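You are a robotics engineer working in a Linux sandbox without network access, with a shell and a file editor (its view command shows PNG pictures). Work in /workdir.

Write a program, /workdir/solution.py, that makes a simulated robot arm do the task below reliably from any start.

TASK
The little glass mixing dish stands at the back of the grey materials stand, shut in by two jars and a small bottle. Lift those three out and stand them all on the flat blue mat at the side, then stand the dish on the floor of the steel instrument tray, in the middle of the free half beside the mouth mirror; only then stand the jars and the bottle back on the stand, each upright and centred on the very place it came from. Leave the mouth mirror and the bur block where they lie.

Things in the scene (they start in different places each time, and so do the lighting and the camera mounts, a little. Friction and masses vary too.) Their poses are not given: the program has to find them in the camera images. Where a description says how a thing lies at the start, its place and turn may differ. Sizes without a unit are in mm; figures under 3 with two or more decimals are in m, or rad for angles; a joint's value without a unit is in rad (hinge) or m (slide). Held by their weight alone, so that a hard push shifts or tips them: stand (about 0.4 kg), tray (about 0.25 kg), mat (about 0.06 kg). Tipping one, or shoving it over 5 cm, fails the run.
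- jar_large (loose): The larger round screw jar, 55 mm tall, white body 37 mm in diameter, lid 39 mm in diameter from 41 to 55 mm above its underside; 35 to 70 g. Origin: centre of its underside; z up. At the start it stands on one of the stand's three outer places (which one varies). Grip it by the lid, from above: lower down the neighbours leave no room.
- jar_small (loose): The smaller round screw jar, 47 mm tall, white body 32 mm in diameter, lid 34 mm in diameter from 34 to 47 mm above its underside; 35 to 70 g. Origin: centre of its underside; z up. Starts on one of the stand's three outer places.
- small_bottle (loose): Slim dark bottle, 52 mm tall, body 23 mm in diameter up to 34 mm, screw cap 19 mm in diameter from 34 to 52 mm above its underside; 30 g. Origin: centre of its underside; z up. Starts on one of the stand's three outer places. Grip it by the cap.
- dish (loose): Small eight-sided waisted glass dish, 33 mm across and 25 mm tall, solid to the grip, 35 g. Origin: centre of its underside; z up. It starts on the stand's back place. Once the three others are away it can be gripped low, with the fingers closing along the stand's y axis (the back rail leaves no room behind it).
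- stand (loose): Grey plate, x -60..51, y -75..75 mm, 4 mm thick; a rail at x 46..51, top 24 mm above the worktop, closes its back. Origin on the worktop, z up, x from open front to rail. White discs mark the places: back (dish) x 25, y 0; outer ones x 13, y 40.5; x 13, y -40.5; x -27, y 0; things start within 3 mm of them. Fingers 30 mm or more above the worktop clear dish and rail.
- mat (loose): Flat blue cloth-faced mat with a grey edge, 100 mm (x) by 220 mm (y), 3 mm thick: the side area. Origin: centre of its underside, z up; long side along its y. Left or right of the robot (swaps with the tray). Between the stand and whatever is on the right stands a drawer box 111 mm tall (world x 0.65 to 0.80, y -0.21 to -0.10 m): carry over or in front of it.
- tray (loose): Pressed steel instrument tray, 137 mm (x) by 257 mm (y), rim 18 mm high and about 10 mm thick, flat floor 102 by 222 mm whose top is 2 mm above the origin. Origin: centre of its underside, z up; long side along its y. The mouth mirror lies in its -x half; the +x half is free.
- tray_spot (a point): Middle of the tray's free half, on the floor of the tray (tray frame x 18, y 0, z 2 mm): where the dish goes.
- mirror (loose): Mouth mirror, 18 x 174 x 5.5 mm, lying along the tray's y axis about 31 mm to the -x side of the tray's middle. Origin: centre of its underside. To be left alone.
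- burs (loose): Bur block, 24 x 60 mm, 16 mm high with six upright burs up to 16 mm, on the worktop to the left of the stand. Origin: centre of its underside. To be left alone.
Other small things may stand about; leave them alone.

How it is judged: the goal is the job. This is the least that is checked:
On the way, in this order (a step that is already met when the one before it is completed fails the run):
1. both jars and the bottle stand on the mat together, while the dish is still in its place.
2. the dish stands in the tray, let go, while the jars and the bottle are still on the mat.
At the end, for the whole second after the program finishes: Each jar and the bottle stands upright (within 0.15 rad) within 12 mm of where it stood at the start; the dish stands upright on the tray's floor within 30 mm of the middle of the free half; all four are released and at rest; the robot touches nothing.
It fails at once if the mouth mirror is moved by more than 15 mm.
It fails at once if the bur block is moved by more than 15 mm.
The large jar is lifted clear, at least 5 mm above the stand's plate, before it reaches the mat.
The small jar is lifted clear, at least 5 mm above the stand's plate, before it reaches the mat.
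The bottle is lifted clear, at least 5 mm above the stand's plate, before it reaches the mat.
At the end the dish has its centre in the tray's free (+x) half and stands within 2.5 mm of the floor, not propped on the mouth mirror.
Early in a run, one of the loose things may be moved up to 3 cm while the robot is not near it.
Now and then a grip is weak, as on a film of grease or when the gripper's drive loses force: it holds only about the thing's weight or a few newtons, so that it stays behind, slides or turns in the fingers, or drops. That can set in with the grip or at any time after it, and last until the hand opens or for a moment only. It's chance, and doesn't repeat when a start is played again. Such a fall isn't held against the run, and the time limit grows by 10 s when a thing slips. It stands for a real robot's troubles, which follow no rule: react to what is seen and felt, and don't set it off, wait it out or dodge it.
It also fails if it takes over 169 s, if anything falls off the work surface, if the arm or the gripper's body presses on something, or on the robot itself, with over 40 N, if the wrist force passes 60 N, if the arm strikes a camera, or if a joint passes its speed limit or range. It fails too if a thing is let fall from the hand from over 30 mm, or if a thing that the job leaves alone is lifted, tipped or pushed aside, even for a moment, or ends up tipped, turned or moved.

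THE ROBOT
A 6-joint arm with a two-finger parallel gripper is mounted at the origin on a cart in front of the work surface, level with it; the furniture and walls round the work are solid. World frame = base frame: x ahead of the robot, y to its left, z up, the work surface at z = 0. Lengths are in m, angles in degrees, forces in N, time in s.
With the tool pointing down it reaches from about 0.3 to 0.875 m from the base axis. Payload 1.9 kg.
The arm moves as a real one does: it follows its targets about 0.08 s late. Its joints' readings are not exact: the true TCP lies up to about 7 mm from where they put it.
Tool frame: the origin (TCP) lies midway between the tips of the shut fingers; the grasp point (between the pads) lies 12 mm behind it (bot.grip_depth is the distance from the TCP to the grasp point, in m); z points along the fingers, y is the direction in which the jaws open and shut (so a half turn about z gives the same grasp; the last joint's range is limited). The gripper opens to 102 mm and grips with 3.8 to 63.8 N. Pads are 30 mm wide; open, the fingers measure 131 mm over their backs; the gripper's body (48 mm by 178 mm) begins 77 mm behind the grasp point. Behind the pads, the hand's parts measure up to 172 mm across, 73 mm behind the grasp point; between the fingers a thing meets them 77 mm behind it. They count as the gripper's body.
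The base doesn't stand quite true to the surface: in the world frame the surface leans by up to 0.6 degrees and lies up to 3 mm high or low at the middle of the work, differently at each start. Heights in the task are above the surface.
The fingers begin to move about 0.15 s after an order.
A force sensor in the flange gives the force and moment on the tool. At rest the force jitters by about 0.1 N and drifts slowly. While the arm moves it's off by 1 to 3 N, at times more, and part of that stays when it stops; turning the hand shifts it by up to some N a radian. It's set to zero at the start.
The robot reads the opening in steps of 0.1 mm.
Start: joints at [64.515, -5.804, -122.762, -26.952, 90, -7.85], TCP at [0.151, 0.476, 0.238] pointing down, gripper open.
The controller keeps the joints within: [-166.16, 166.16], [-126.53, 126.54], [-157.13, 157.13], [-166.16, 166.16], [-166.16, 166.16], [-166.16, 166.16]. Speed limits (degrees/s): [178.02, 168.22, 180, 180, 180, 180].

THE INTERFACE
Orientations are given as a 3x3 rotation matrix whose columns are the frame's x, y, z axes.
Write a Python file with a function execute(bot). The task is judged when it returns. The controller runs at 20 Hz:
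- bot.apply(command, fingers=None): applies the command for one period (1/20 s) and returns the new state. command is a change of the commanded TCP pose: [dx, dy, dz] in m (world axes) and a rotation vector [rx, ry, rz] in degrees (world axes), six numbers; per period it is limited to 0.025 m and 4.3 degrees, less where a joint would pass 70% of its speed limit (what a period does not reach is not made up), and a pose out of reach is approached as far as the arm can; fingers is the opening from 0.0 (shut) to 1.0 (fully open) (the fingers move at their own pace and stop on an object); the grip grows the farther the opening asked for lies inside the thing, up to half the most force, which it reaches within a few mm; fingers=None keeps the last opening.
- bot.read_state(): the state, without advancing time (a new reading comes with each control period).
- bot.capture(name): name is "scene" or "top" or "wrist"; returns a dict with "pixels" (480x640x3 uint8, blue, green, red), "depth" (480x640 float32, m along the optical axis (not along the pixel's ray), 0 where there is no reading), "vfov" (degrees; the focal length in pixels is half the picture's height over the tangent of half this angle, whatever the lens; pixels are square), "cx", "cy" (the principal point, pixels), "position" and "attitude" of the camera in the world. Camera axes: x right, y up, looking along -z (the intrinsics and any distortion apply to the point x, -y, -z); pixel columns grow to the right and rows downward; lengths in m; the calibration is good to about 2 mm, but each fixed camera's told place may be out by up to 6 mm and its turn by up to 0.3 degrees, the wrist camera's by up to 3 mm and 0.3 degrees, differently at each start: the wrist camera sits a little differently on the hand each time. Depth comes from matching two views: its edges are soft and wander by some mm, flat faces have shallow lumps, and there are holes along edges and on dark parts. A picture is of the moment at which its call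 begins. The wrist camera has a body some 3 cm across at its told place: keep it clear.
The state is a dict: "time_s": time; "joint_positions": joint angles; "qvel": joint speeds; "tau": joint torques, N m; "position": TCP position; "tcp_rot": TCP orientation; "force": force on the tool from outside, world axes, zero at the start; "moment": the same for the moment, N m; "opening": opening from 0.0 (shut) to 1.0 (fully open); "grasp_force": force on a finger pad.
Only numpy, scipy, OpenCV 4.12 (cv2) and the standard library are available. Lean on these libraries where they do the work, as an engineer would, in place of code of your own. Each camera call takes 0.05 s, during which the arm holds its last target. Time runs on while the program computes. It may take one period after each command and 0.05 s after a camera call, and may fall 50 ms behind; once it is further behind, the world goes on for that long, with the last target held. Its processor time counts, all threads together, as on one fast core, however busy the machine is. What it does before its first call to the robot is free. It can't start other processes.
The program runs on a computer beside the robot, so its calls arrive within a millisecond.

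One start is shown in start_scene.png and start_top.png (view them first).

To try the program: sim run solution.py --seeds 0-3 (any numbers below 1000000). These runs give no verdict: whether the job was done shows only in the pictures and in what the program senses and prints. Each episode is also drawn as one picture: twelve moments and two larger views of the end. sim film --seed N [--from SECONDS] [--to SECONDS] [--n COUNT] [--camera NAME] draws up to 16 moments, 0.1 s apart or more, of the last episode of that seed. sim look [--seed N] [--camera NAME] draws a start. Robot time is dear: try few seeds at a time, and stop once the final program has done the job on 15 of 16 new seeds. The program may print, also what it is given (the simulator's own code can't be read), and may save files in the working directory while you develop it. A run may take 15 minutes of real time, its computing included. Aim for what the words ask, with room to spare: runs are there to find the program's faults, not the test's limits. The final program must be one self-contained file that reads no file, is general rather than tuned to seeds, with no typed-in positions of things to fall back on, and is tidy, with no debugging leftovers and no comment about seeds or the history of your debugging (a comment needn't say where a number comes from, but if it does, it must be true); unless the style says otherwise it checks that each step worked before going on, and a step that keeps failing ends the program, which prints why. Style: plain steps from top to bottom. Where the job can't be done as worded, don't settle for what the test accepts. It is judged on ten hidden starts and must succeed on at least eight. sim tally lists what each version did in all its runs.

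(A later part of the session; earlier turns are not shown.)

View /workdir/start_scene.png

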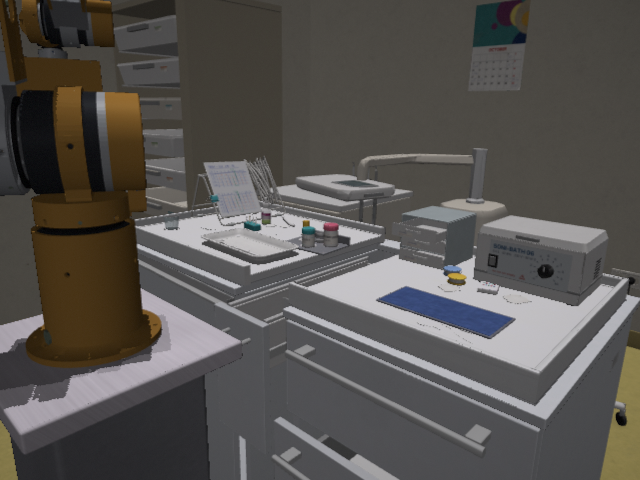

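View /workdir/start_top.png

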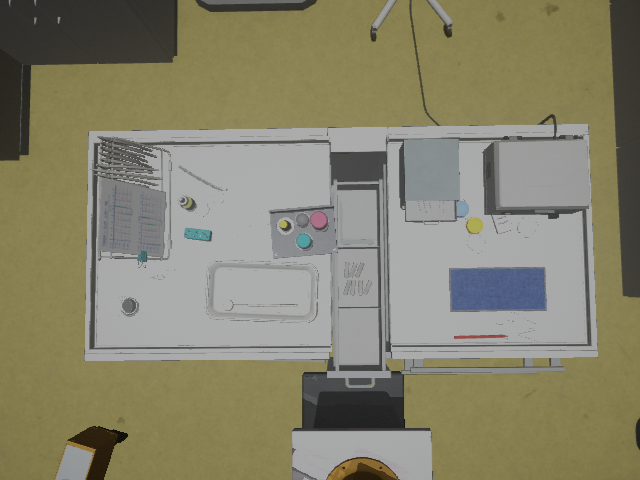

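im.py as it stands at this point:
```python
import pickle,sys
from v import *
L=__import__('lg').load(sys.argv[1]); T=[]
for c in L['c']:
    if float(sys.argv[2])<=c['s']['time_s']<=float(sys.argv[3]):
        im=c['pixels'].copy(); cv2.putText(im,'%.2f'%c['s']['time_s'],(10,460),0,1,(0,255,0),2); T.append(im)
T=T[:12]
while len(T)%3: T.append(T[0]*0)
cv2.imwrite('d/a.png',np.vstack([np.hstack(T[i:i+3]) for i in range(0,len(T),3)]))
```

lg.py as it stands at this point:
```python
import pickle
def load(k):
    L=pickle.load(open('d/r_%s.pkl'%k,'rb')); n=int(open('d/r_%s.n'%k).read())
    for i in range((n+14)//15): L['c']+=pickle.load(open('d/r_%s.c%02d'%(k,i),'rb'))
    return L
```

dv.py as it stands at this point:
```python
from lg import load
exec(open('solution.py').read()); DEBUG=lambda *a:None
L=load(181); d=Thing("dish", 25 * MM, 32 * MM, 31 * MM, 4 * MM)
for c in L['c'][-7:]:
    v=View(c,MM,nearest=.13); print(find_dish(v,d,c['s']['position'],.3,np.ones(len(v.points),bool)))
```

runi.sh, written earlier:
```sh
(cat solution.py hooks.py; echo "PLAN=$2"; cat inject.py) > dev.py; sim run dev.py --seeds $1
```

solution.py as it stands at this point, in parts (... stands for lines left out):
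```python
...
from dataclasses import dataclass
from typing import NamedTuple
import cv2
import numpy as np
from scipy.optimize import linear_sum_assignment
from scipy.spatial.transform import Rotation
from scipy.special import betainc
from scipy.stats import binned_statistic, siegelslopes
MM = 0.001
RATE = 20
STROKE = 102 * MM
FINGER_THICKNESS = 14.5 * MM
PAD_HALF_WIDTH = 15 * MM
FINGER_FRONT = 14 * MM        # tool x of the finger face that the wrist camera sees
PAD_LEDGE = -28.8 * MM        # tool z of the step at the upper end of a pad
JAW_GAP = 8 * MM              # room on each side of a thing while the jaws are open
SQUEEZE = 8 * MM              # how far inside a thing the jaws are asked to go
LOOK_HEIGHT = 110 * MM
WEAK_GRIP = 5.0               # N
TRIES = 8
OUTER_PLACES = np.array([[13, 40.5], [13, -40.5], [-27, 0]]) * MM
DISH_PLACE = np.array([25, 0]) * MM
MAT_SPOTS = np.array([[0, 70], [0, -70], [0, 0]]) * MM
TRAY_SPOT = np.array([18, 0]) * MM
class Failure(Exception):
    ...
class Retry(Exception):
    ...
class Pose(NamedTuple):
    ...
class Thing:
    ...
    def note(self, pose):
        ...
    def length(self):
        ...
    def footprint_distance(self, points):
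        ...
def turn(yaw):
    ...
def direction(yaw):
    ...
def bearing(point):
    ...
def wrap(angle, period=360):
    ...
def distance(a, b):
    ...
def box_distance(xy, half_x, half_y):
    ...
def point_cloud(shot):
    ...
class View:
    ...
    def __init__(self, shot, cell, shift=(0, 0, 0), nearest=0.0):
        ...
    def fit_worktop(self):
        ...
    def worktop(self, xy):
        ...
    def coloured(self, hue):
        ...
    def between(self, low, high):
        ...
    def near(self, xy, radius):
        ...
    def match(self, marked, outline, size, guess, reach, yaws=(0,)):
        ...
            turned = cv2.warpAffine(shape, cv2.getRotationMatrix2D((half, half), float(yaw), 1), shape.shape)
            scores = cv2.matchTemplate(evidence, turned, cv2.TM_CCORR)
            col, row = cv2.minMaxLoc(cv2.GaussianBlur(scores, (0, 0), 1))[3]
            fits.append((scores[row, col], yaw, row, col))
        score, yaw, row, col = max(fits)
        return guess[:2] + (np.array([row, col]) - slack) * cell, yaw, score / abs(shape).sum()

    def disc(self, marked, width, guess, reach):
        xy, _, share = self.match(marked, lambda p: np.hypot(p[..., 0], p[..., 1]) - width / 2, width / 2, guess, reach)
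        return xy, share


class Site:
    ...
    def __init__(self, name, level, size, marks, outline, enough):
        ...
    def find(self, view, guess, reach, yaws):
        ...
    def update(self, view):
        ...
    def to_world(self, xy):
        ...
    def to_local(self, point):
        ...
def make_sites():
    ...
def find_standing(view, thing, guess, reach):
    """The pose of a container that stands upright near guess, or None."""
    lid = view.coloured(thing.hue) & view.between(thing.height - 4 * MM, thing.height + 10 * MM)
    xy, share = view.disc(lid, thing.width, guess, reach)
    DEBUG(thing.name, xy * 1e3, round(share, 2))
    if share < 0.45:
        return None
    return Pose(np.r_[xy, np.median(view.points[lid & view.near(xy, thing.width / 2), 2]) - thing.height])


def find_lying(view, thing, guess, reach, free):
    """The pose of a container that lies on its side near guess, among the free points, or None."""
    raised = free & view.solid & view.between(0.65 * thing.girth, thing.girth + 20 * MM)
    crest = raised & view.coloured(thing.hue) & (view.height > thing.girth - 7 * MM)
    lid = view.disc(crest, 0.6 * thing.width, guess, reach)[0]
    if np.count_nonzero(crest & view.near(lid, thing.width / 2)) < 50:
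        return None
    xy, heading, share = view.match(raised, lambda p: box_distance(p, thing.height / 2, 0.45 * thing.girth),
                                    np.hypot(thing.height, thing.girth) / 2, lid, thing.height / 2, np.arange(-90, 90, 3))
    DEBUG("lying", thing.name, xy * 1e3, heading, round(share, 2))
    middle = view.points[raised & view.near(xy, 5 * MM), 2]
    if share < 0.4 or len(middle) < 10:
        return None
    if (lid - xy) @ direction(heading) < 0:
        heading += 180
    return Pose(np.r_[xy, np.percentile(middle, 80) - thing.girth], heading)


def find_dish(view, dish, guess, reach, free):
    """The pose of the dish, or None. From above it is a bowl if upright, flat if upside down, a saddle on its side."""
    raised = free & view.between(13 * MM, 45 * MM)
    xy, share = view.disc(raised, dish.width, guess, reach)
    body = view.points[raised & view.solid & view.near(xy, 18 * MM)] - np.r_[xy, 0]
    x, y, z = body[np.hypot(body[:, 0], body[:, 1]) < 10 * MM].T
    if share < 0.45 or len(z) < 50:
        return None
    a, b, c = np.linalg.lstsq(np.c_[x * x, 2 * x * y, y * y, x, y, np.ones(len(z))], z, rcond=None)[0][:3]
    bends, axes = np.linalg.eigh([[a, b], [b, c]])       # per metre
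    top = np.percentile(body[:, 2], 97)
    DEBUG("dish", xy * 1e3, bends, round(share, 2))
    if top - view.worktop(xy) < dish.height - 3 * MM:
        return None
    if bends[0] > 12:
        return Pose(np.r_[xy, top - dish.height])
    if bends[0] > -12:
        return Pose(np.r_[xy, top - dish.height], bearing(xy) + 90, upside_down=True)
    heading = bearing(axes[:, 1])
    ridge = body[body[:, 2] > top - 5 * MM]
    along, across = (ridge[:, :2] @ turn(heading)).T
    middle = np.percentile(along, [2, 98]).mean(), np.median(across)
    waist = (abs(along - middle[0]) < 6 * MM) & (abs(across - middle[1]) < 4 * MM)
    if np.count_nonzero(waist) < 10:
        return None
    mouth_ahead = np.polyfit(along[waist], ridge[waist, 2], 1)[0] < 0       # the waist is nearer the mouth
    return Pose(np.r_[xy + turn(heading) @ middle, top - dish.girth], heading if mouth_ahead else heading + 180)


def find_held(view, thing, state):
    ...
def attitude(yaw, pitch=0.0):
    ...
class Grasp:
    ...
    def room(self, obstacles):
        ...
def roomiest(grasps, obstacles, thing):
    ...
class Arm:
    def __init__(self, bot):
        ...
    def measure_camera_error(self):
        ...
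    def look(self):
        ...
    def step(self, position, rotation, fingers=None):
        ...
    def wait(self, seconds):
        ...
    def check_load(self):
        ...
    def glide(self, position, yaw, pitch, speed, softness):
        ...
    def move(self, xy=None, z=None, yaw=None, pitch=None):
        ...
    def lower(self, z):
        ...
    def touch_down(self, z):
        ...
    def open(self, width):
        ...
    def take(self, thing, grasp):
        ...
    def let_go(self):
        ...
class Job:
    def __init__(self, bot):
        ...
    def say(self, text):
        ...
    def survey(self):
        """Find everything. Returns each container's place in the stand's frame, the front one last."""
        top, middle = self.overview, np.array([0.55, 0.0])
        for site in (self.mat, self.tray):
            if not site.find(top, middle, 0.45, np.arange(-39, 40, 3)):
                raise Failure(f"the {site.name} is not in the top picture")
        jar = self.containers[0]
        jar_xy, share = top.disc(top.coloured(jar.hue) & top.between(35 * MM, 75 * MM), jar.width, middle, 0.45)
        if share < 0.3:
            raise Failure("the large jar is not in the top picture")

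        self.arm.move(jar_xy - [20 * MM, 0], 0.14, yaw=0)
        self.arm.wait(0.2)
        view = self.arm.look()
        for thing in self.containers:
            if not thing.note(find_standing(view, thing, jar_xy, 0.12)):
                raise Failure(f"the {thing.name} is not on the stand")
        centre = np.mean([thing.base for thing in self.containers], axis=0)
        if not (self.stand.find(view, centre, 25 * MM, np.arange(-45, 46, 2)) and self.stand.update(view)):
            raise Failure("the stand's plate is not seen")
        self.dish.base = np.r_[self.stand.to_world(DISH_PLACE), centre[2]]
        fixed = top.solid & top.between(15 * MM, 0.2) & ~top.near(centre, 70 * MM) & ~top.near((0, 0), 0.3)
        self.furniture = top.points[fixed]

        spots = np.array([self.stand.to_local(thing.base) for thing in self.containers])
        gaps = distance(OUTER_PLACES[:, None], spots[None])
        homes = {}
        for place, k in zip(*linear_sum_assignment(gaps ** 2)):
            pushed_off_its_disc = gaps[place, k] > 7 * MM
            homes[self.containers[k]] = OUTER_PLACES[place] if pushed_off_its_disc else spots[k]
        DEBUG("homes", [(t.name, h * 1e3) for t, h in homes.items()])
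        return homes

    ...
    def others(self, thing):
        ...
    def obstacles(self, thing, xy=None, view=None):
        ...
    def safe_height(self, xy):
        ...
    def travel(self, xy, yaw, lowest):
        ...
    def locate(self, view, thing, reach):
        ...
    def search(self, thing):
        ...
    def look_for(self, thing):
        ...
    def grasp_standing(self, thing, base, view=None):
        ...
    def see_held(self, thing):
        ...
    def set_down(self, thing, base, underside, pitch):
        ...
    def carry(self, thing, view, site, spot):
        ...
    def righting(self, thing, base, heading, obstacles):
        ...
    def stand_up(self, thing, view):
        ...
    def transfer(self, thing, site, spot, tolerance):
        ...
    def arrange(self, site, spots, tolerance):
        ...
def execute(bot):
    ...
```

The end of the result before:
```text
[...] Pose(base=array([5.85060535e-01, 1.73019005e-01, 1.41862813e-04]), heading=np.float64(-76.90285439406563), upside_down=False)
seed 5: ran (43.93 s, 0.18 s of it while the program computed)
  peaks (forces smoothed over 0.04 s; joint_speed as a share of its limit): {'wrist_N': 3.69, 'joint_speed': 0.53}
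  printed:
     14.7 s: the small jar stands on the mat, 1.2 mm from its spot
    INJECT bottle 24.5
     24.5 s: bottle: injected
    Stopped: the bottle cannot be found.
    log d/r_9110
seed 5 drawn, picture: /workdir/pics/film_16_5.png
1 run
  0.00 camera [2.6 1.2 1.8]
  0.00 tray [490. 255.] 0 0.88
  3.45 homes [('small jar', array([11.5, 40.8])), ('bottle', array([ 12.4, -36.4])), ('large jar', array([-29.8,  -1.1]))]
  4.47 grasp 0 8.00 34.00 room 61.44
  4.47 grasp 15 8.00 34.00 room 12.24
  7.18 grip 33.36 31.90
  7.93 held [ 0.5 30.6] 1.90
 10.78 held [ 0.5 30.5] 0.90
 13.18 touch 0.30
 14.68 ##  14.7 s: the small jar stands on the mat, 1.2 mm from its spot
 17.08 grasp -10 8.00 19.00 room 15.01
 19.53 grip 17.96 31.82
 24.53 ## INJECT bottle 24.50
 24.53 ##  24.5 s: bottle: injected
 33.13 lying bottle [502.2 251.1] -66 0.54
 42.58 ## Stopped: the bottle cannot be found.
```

```bash
cd /workdir; python3 im.py 9110 25 45; grep -E "^ *(2[5-9]|3|4)[0-9]*\.[0-9]+ " d/r_9110.txt | tail -14
```

View /workdir/d/a.png

```text
  4.47 grasp 15 8.00 34.00 room 12.24
 27.03 bottle [487.2 274.1] 0.25
 28.93 bottle [420.2 136.1] 0.22
 29.88 bottle [444.2 119.1] 0.21
 31.33 bottle [497.2 230.1] 0.28
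 33.13 bottle [387.2 114.1] 0.22
 33.13 lying bottle [502.2 251.1] -66 0.54
 35.03 bottle [486.2 267.1] 0.24
 36.08 bottle [418.2 371.1] 0.22
 37.03 bottle [434.2 121.1] 0.21
 38.48 bottle [497.2 231.1] 0.26
 40.28 bottle [384.2 110.1] 0.21
 42.58 bottle [507.2 221.1] 0.29
 42.58 ## Stopped: the bottle cannot be found.
```

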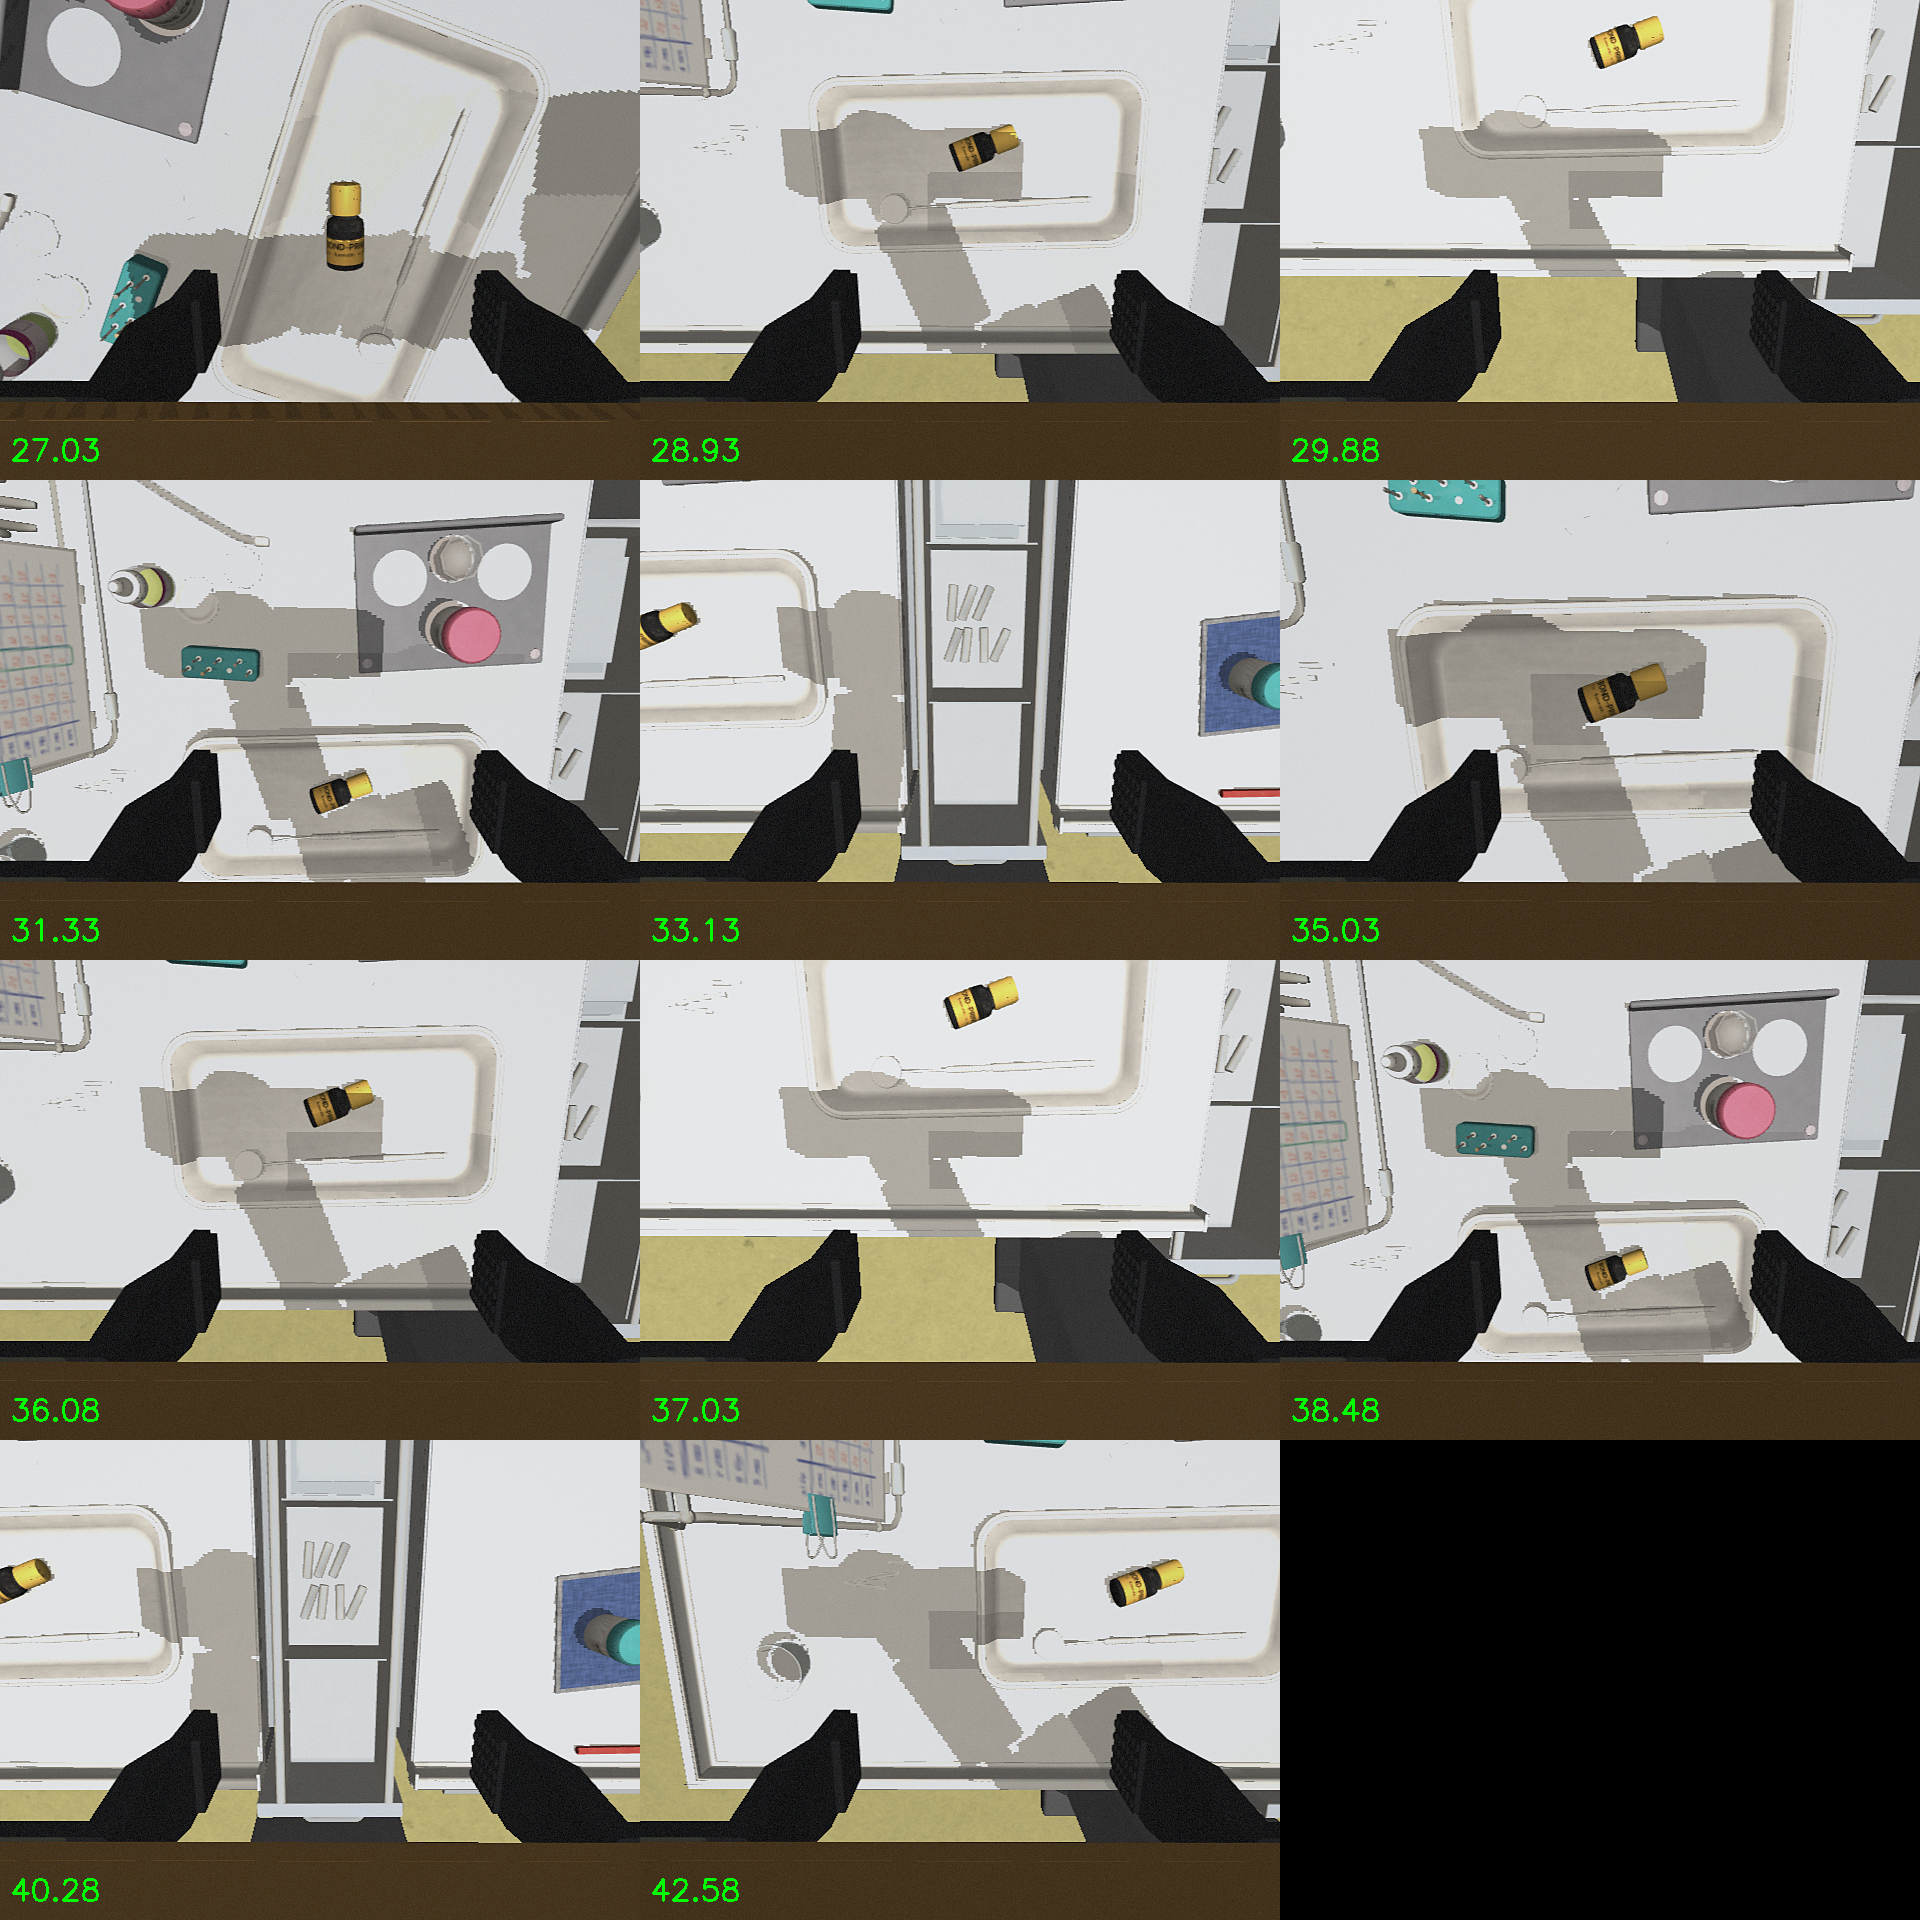

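```bash
cd /workdir; python3 - <<'E'
s=open('solution.py').read()
a=s.index("def find_lying"); b=s.index("def find_dish")
s=s[:a]+'''def find_lying(view, thing, guess, reach, free):
    """The pose of a container that lies on its side near guess, among the free points, or None."""
    raised = free & view.solid & view.between(0.65 * thing.girth, thing.girth + 20 * MM)
    coloured = view.coloured(thing.hue)
    crest = raised & coloured & (view.height > thing.girth - 7 * MM) & view.near(guess, reach + thing.height / 2)
    fits = [view.match(raised, lambda p: box_distance(p, thing.height / 2, 0.45 * thing.girth),
                       np.hypot(thing.height, thing.girth) / 2, blob, thing.height / 2, np.arange(-90, 90, 3))
            for blob in view.blobs(crest)]
    xy, heading, share = max(fits, key=lambda fit: fit[2], default=(guess, 0, 0))
    DEBUG("lying", thing.name, xy * 1e3, heading, round(share, 2), len(fits))
    middle = view.points[raised & view.near(xy, 6 * MM), 2]
    if share < 0.45 or len(middle) < 10:
        return None
    ends = [raised & view.near(xy + direction(heading) * side * (thing.height / 2 - 7 * MM), 7 * MM) for side in (1, -1)]
    ahead, behind = (np.count_nonzero(end & coloured) / max(np.count_nonzero(end), 1) for end in ends)
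    DEBUG("ends", ahead, behind)
    return Pose(np.r_[xy, np.percentile(middle, 80) - thing.girth], heading if ahead > behind else heading + 180)


'''+s[b:]
s=s.replace('''    def disc(self''','''    def blobs(self, marked):
        """Centres of the patches of marked points."""
        xy = self.points[marked, :2]
        if len(xy) == 0:
            return []
        cells = ((xy - xy.min(axis=0)) / (3 * self.cell)).astype(int)
        grid = np.zeros(cells.max(axis=0) + 1, np.uint8)
        grid[cells[:, 0], cells[:, 1]] = 1
        labels = cv2.connectedComponents(grid)[1][cells[:, 0], cells[:, 1]]
        return [xy[labels == label].mean(axis=0) for label in np.flatnonzero(np.bincount(labels) > 50)]

    def disc(self''')
s=s.replace("if share < 0.3:","if share < 0.45:")
open('solution.py','w').write(s)
E
cat > dv.py <<'E'
from lg import load
exec(open('solution.py').read()); DEBUG=print
np.set_printoptions(precision=3,suppress=True)
L=load(9110); d=Thing("bottle", 52 * MM, 19 * MM, 23 * MM, 36.5 * MM, (14, 33))
for c in L['c'][-11:]:
    v=View(c,MM,nearest=.13); print('  ',find_lying(v,d,c['s']['position'],.35,np.ones(len(v.points),bool)))
E
python3 dv.py
```

```text
lying bottle [500.831 247.159] -69 0.75 3
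ends 1.0 0.8482142857142857
   Pose(base=array([ 0.501,  0.247, -0.004]), heading=np.int64(-69), upside_down=False)
lying bottle [502.916 247.665] -69 0.74 2
ends 1.0 0.8401639344262295
   Pose(base=array([ 0.503,  0.248, -0.004]), heading=np.int64(-69), upside_down=False)
lying bottle [503.63  246.964] -66 0.76 2
ends 1.0 0.8655737704918033
   Pose(base=array([ 0.504,  0.247, -0.005]), heading=np.int64(-66), upside_down=False)
lying bottle [503.658 248.384] -72 0.53 3
ends 1.0 0.9382022471910112
   Pose(base=array([ 0.504,  0.248, -0.003]), heading=np.int64(-72), upside_down=False)
lying bottle [505.152 250.266] -66 0.54 2
ends 1.0 0.0
   Pose(base=array([ 0.505,  0.25 , -0.003]), heading=np.int64(-66), upside_down=False)
lying bottle [503.545 248.242] -75 0.71 2
ends 1.0 0.9134078212290503
   Pose(base=array([ 0.504,  0.248, -0.004]), heading=np.int64(-75), upside_down=False)
lying bottle [502.258 249.061] -72 0.7 2
ends 1.0 0.9877300613496932
   Pose(base=array([ 0.502,  0.249, -0.004]), heading=np.int64(-72), upside_down=False)
lying bottle [504.439 247.121] -69 0.74 2
ends 1.0 0.8474025974025974
   Pose(base=array([ 0.504,  0.247, -0.005]), heading=np.int64(-69), upside_down=False)
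lying bottle [502.567 249.894] -75 0.51 3
ends 1.0 0.8846153846153846
   Pose(base=array([ 0.503,  0.25 , -0.003]), heading=np.int64(-75), upside_down=False)
lying bottle [504.329 250.885] -66 0.48 1
ends 1.0 0.0
   Pose(base=array([ 0.504,  0.251, -0.004]), heading=np.int64(-66), upside_down=False)
lying bottle [502.276 246.24 ] -72 0.64 2
ends 1.0 0.7655677655677655
   Pose(base=array([ 0.502,  0.246, -0.004]), heading=np.int64(-72), upside_down=False)
```

```bash
cd /workdir; python3 - <<'E'
s=open('solution.py').read()
a=s.index("def find_lying"); b=s.index("def find_dish")
s=s[:a]+'''def find_lying(view, thing, guess, reach, free):
    """The pose of a container that lies on its side near guess, among the free points, or None."""
    half = thing.height / 2
    raised = free & view.solid & view.between(0.65 * thing.girth, thing.girth + 20 * MM)
    coloured = view.coloured(thing.hue)
    crest = raised & coloured & (view.height > thing.girth - 7 * MM) & view.near(guess, reach + half)

    def outline(p):
        return box_distance(p, half, 0.45 * np.where(p[..., 0] > half - 20 * MM, thing.width, thing.girth))

    fits = []
    for blob in view.blobs(crest):
        for headings in (np.arange(-90, 90, 3), np.arange(90, 270, 3)):
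            xy, heading, share = view.match(raised, outline, np.hypot(half, thing.girth / 2), blob, half, headings)
            lid = raised & view.near(xy + direction(heading) * (half - 7 * MM), 7 * MM)
            middle = view.points[raised & view.near(xy, 6 * MM), 2]
            if share > 0.45 and lid.any() and len(middle) > 10 and coloured[lid].mean() > 0.5:
                DEBUG("lying", thing.name, xy * 1e3, heading, round(share, 2), coloured[lid].mean())
                fits.append((share + coloured[lid].mean(), Pose(np.r_[xy, np.percentile(middle, 80) - thing.girth], heading)))
    return max(fits, key=lambda fit: fit[0])[1] if fits else None


'''+s[b:]
open('solution.py','w').write(s)
E
time python3 dv.py
```

```text
lying bottle [501.859 246.673] -69 0.78 1.0
lying bottle [501.859 247.673] 105 0.7 0.8588588588588588
lying bottle [501.831 246.159] -69 0.78 1.0
lying bottle [501.831 248.159] 105 0.7 0.8471337579617835
   Pose(base=array([ 0.502,  0.247, -0.004]), heading=np.int64(-69), upside_down=False)
lying bottle [502.497 248.349] -69 0.75 1.0
lying bottle [503.497 248.349] 105 0.72 0.8132295719844358
lying bottle [502.916 248.665] -69 0.75 1.0
lying bottle [502.916 248.665] 105 0.73 0.7935222672064778
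   Pose(base=array([ 0.503,  0.249, -0.004]), heading=np.int64(-69), upside_down=False)
lying bottle [503.63  245.964] -69 0.78 1.0
lying bottle [503.63  245.964] 114 0.72 0.8977635782747604
lying bottle [503.424 246.97 ] -69 0.78 1.0
lying bottle [503.424 246.97 ] 114 0.72 0.8609271523178808
   Pose(base=array([ 0.504,  0.246, -0.005]), heading=np.int64(-69), upside_down=False)
lying bottle [503.541 249.708] -69 0.56 1.0
lying bottle [503.541 249.708] 105 0.55 0.9195402298850575
lying bottle [503.658 249.384] -69 0.56 1.0
lying bottle [503.658 249.384] 105 0.55 0.9234972677595629
   Pose(base=array([ 0.504,  0.249, -0.003]), heading=np.int64(-69), upside_down=False)
lying bottle [505.152 249.266] -69 0.55 1.0
lying bottle [504.152 250.266] 117 0.56 1.0
lying bottle [504.722 249.757] -69 0.55 1.0
lying bottle [503.722 249.757] 117 0.55 1.0
   Pose(base=array([ 0.504,  0.25 , -0.003]), heading=np.int64(117), upside_down=False)
lying bottle [504.157 248.013] -72 0.7 1.0
lying bottle [503.157 249.013] 105 0.7 0.8909090909090909
lying bottle [503.545 248.242] -72 0.7 1.0
lying bottle [503.545 248.242] 102 0.7 0.9032258064516129
   Pose(base=array([ 0.504,  0.248, -0.004]), heading=np.int64(-72), upside_down=False)
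lying bottle [503.258 248.061] -69 0.71 1.0
lying bottle [503.258 249.061] 108 0.68 0.9776536312849162
lying bottle [502.569 248.518] -69 0.71 1.0
lying bottle [503.569 248.518] 108 0.68 0.9846153846153847
   Pose(base=array([ 0.503,  0.249, -0.004]), heading=np.int64(-69), upside_down=False)
lying bottle [503.882 246.888] -69 0.76 1.0
lying bottle [503.882 246.888] 114 0.7 0.8618421052631579
lying bottle [503.439 247.121] -69 0.77 1.0
lying bottle [503.439 247.121] 114 0.7 0.8566666666666667
   Pose(base=array([ 0.503,  0.247, -0.005]), heading=np.int64(-69), upside_down=False)
lying bottle [503.989 249.981] -69 0.53 1.0
lying bottle [503.989 248.981] 102 0.54 0.9134615384615384
lying bottle [503.567 249.894] -69 0.53 1.0
lying bottle [503.567 249.894] 102 0.54 0.9032258064516129
   Pose(base=array([ 0.504,  0.25 , -0.003]), heading=np.int64(-69), upside_down=False)
lying bottle [504.329 249.885] -69 0.5 1.0
   Pose(base=array([ 0.504,  0.25 , -0.004]), heading=np.int64(-69), upside_down=False)
lying bottle [503.276 247.24 ] -69 0.65 1.0
lying bottle [503.276 247.24 ] 105 0.66 0.7250859106529209
lying bottle [503.178 246.906] -69 0.65 1.0
lying bottle [503.178 246.906] 105 0.66 0.7526132404181185
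   Pose(base=array([ 0.503,  0.247, -0.004]), heading=np.int64(-69), upside_down=False)

real	0m3.066s
user	0m3.463s
sys	0m0.137s
```

```bash
cd /workdir; rm d/r_*; F='^ *[0-9.]+ (large jar|small jar|bottle|stand|mat|tray|held|dish|lying [a-z ]*) \[|grip|grasp 0 8'; sh runi.sh 5 "{2:(('tray',(15,0)),-70,50)}"; sh runi.sh 2 "{4:(('stand',(-25,0)),-60,62)}"; sh runi.sh 0 "{7:(('stand',(-5,62)),40,50)}"; grep -h -v -E "$F" d/r_*.txt
```

```text
seed 5: ran (119.31 s, 1.16 s of it while the program computed)
  peaks (forces smoothed over 0.04 s; joint_speed as a share of its limit): {'wrist_N': 5.19, 'joint_speed': 0.53}
  printed:
     14.7 s: the small jar stands on the mat, 1.0 mm from its spot
    INJECT bottle 24.6
     24.6 s: bottle: injected
     27.4 s: standing the bottle up
     49.9 s: the bottle stands on the mat, 0.0 mm from its spot
     62.7 s: the large jar stands on the mat, 1.0 mm from its spot
     77.5 s: the dish stands on the tray, 1.0 mm from its spot
     90.8 s: the large jar stands on the stand, 1.0 mm from its spot
    104.4 s: the bottle stands on the stand, 0.0 mm from its spot
    116.7 s: the small jar stands on the stand, 1.1 mm from its spot
    Done.
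    log d/r_9110
seed 5 drawn, picture: /workdir/pics/film_17_5.png
1 run
seed 2: ran (115.52 s, 0.97 s of it while the program computed)
  peaks (forces smoothed over 0.04 s; joint_speed as a share of its limit): {'wrist_N': 5.83, 'joint_speed': 0.46}
  printed:
     13.4 s: the small jar stands on the mat, 1.7 mm from its spot
     24.3 s: the bottle stands on the mat, 1.0 mm from its spot
     33.8 s: the large jar stands on the mat, 0.0 mm from its spot
    INJECT dish 44.9
     44.9 s: dish: injected
     48.1 s: taking the fallen dish to where there is room
     57.3 s: standing the dish up
     81.0 s: the dish stands on the tray, 0.0 mm from its spot
     92.8 s: the large jar stands on the stand, 1.0 mm from its spot
    102.4 s: the bottle stands on the stand, 1.4 mm from its spot
    112.9 s: the small jar stands on the stand, 1.7 mm from its spot
    Done.
    log d/r_6098
seed 2 drawn, picture: /workdir/pics/film_18_2.png
1 run
seed 0: ran (114.24 s, 1.19 s of it while the program computed)
  peaks (forces smoothed over 0.04 s; joint_speed as a share of its limit): {'wrist_N': 7.34, 'joint_speed': 0.7}
  printed:
     12.9 s: the large jar stands on the mat, 1.2 mm from its spot
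     23.3 s: the bottle stands on the mat, 1.0 mm from its spot
     32.9 s: the small jar stands on the mat, 2.0 mm from its spot
     46.2 s: the dish stands on the tray, 1.0 mm from its spot
     57.9 s: the small jar stands on the stand, 1.5 mm from its spot
     67.3 s: the bottle stands on the stand, 1.1 mm from its spot
    INJECT large jar 76.1
     76.1 s: large jar: injected
     80.1 s: taking the fallen large jar to where there is room
     90.1 s: standing the large jar up
    111.6 s: the large jar stands on the stand, 0.8 mm from its spot
    Done.
    log d/r_2703
seed 0 drawn, picture: /workdir/pics/film_19_0.png
1 run
  0.00 camera [-0.8  1.3 -0.6]
  3.50 homes [('large jar', array([11.8, 41.4])), ('bottle', array([ 11.7, -37.9])), ('small jar', array([-28.3,   1.2]))]
 11.48 touch -0.10
 12.93 ##  12.9 s: the large jar stands on the mat, 1.2 mm from its spot
 14.68 grasp -30 8.00 19.00 room 15.28
 21.88 touch -0.10
 23.33 ##  23.3 s: the bottle stands on the mat, 1.0 mm from its spot
 24.63 grasp 35 8.00 34.00 room 14.52
 31.43 touch 0.30
 32.88 ##  32.9 s: the small jar stands on the mat, 2.0 mm from its spot
 44.64 touch -0.50
 46.24 ##  46.2 s: the dish stands on the tray, 1.0 mm from its spot
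 49.83 grasp 35 8.00 34.00 room 15.90
 56.45 touch -0.50
 57.90 ##  57.9 s: the small jar stands on the stand, 1.5 mm from its spot
 59.30 grasp -30 8.00 19.00 room 15.72
 65.90 touch -0.10
 67.35 ##  67.3 s: the bottle stands on the stand, 1.1 mm from its spot
 76.10 ## INJECT large jar 76.10
 76.10 ##  76.1 s: large jar: injected
 80.12 righting room -inf
 80.12 ##  80.1 s: taking the fallen large jar to where there is room
 80.12 grasp 42.00 8.00 38.00 room 15.10
 80.12 station 26.18 Grasp(tcp=array([0.4, 0.3, 0. ]), yaw=np.float64(111.48650933398602), width=0.038, pitch=0.0, gap=0.008)
 88.18 touch -1.30
 90.09 righting room 22.70
 90.09 ##  90.1 s: standing the large jar up
 97.75 touch 0.70
109.85 touch 0.30
111.60 ## 111.6 s: the large jar stands on the stand, 0.8 mm from its spot
112.55 ## Done.
  0.00 camera [-1.6  1.1  0.5]
  3.50 homes [('small jar', array([13.2, 39.9])), ('bottle', array([ 13.2, -38.5])), ('large jar', array([-27.3,   1.4]))]
  4.47 grasp -10 8.00 34.00 room 11.29
 11.88 touch 0.30
 13.38 ##  13.4 s: the small jar stands on the mat, 1.7 mm from its spot
 15.12 grasp -30 8.00 19.00 room 14.12
 22.52 touch 0.30
 24.27 ##  24.3 s: the bottle stands on the mat, 1.0 mm from its spot
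 25.52 grasp 35 8.00 39.00 room 16.43
 32.33 touch 0.30
 33.77 ##  33.8 s: the large jar stands on the mat, 0.0 mm from its spot
 44.90 ## INJECT dish 44.90
 44.90 ##  44.9 s: dish: injected
 48.10 righting room -0.67
 48.10 ##  48.1 s: taking the fallen dish to where there is room
 48.10 grasp 31.97 8.00 25.00 room 14.27
 48.10 station 13.75 Grasp(tcp=array([0.6, 0.1, 0. ]), yaw=np.float64(0.1165369516281487), width=0.025, pitch=0.0, gap=0.008)
 55.72 touch -0.10
 57.32 righting room 10.16
 57.32 ##  57.3 s: standing the dish up
 66.52 touch -0.10
 79.42 touch -0.50
 81.02 ##  81.0 s: the dish stands on the tray, 0.0 mm from its spot
 84.59 grasp 35 8.00 39.00 room 15.69
 91.26 touch -0.50
 92.76 ##  92.8 s: the large jar stands on the stand, 1.0 mm from its spot
 94.11 grasp -30 8.00 19.00 room 14.88
100.92 touch 0.30
102.37 ## 102.4 s: the bottle stands on the stand, 1.4 mm from its spot
104.22 grasp -10 8.00 34.00 room 11.78
111.36 touch -0.10
112.86 ## 112.9 s: the small jar stands on the stand, 1.7 mm from its spot
113.81 ## Done.
  0.00 camera [2.6 1.2 1.8]
  3.50 homes [('small jar', array([11.4, 40.1])), ('bottle', array([ 12.4, -38. ])), ('large jar', array([-29.8,  -1.8]))]
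  4.53 grasp 15 8.00 34.00 room 12.41
 13.24 touch 0.30
 14.74 ##  14.7 s: the small jar stands on the mat, 1.0 mm from its spot
 17.14 grasp -10 8.00 19.00 room 14.39
 24.59 ## INJECT bottle 24.60
 24.59 ##  24.6 s: bottle: injected
 27.45 righting room 5.60
 27.45 ##  27.4 s: standing the bottle up
 35.41 touch -0.10
 48.41 touch -0.10
 49.91 ##  49.9 s: the bottle stands on the mat, 0.0 mm from its spot
 53.06 grasp -35 8.00 39.00 room 16.30
 61.16 touch 0.30
 62.66 ##  62.7 s: the large jar stands on the mat, 1.0 mm from its spot
 75.88 touch -0.10
 77.47 ##  77.5 s: the dish stands on the tray, 1.0 mm from its spot
 80.79 grasp -30 8.00 39.00 room 14.45
 89.35 touch -0.10
 90.80 ##  90.8 s: the large jar stands on the stand, 1.0 mm from its spot
 94.00 grasp -5 8.00 19.00 room 13.86
102.91 touch 0.70
104.36 ## 104.4 s: the bottle stands on the stand, 0.0 mm from its spot
106.86 grasp 15 8.00 34.00 room 16.03
115.16 touch -0.10
116.66 ## 116.7 s: the small jar stands on the stand, 1.1 mm from its spot
117.61 ## Done.
```

```bash
cd /workdir; cat > js.py <<'E'
import pickle,sys,numpy as np
np.set_printoptions(precision=0,suppress=True)
for k in sys.argv[1:]:
    S=pickle.load(open('d/r_%s.pkl'%k,'rb'))['s']; q=np.array([s['joint_positions'] for s in S]); v=np.array([s['qvel'] for s in S])
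    i,j=np.unravel_index(abs(v).argmax(),v.shape); print(k,q.min(0),q.max(0),abs(v).max(0),'t',S[i]['time_s'],q[i],S[i]['position']*1e3, abs(np.array([s['c'] for s in S])[:,3:]).max())
E
python3 js.py 9110 6098 2703; python3 im.py 6098 45 82; python3 -c "
import cv2;a=cv2.imread('d/a.png');cv2.imwrite('d/a.png',cv2.resize(a,None,fx=.7,fy=.7))"
```

View /workdir/d/a.png

View /workdir/pics/film_19_0.png

```text
9110 [ -45.   -7. -136.  -69.   46.  -45.] [ 65.  49. -92. -27. 137. 108.] [41. 38. 47. 43. 74. 96.] t 21.1417 [  12.   27. -109.  -46.   90.   52.] [593. 191. 105.] 3.8762362849589906
6098 [ -38.   -7. -135.  -78.   48. -103.] [ 65.  56. -65.  25. 135.  69.] [41. 38. 49. 84. 74. 79.] t 42.8 [ -3.  39. -83.  -5. 125.  48.] [636. 169. 101.] 3.917319466917483
2703 [ -41.   -7. -141.  -71.   50. -106.] [ 65.  80.   0.  58. 134.  33.] [ 43.  69. 126. 125.  74.  86.] t 74.65 [ 17.  61. -37.  33.  75. -17.] [646. 208. 102.] 3.8903920093093722
```

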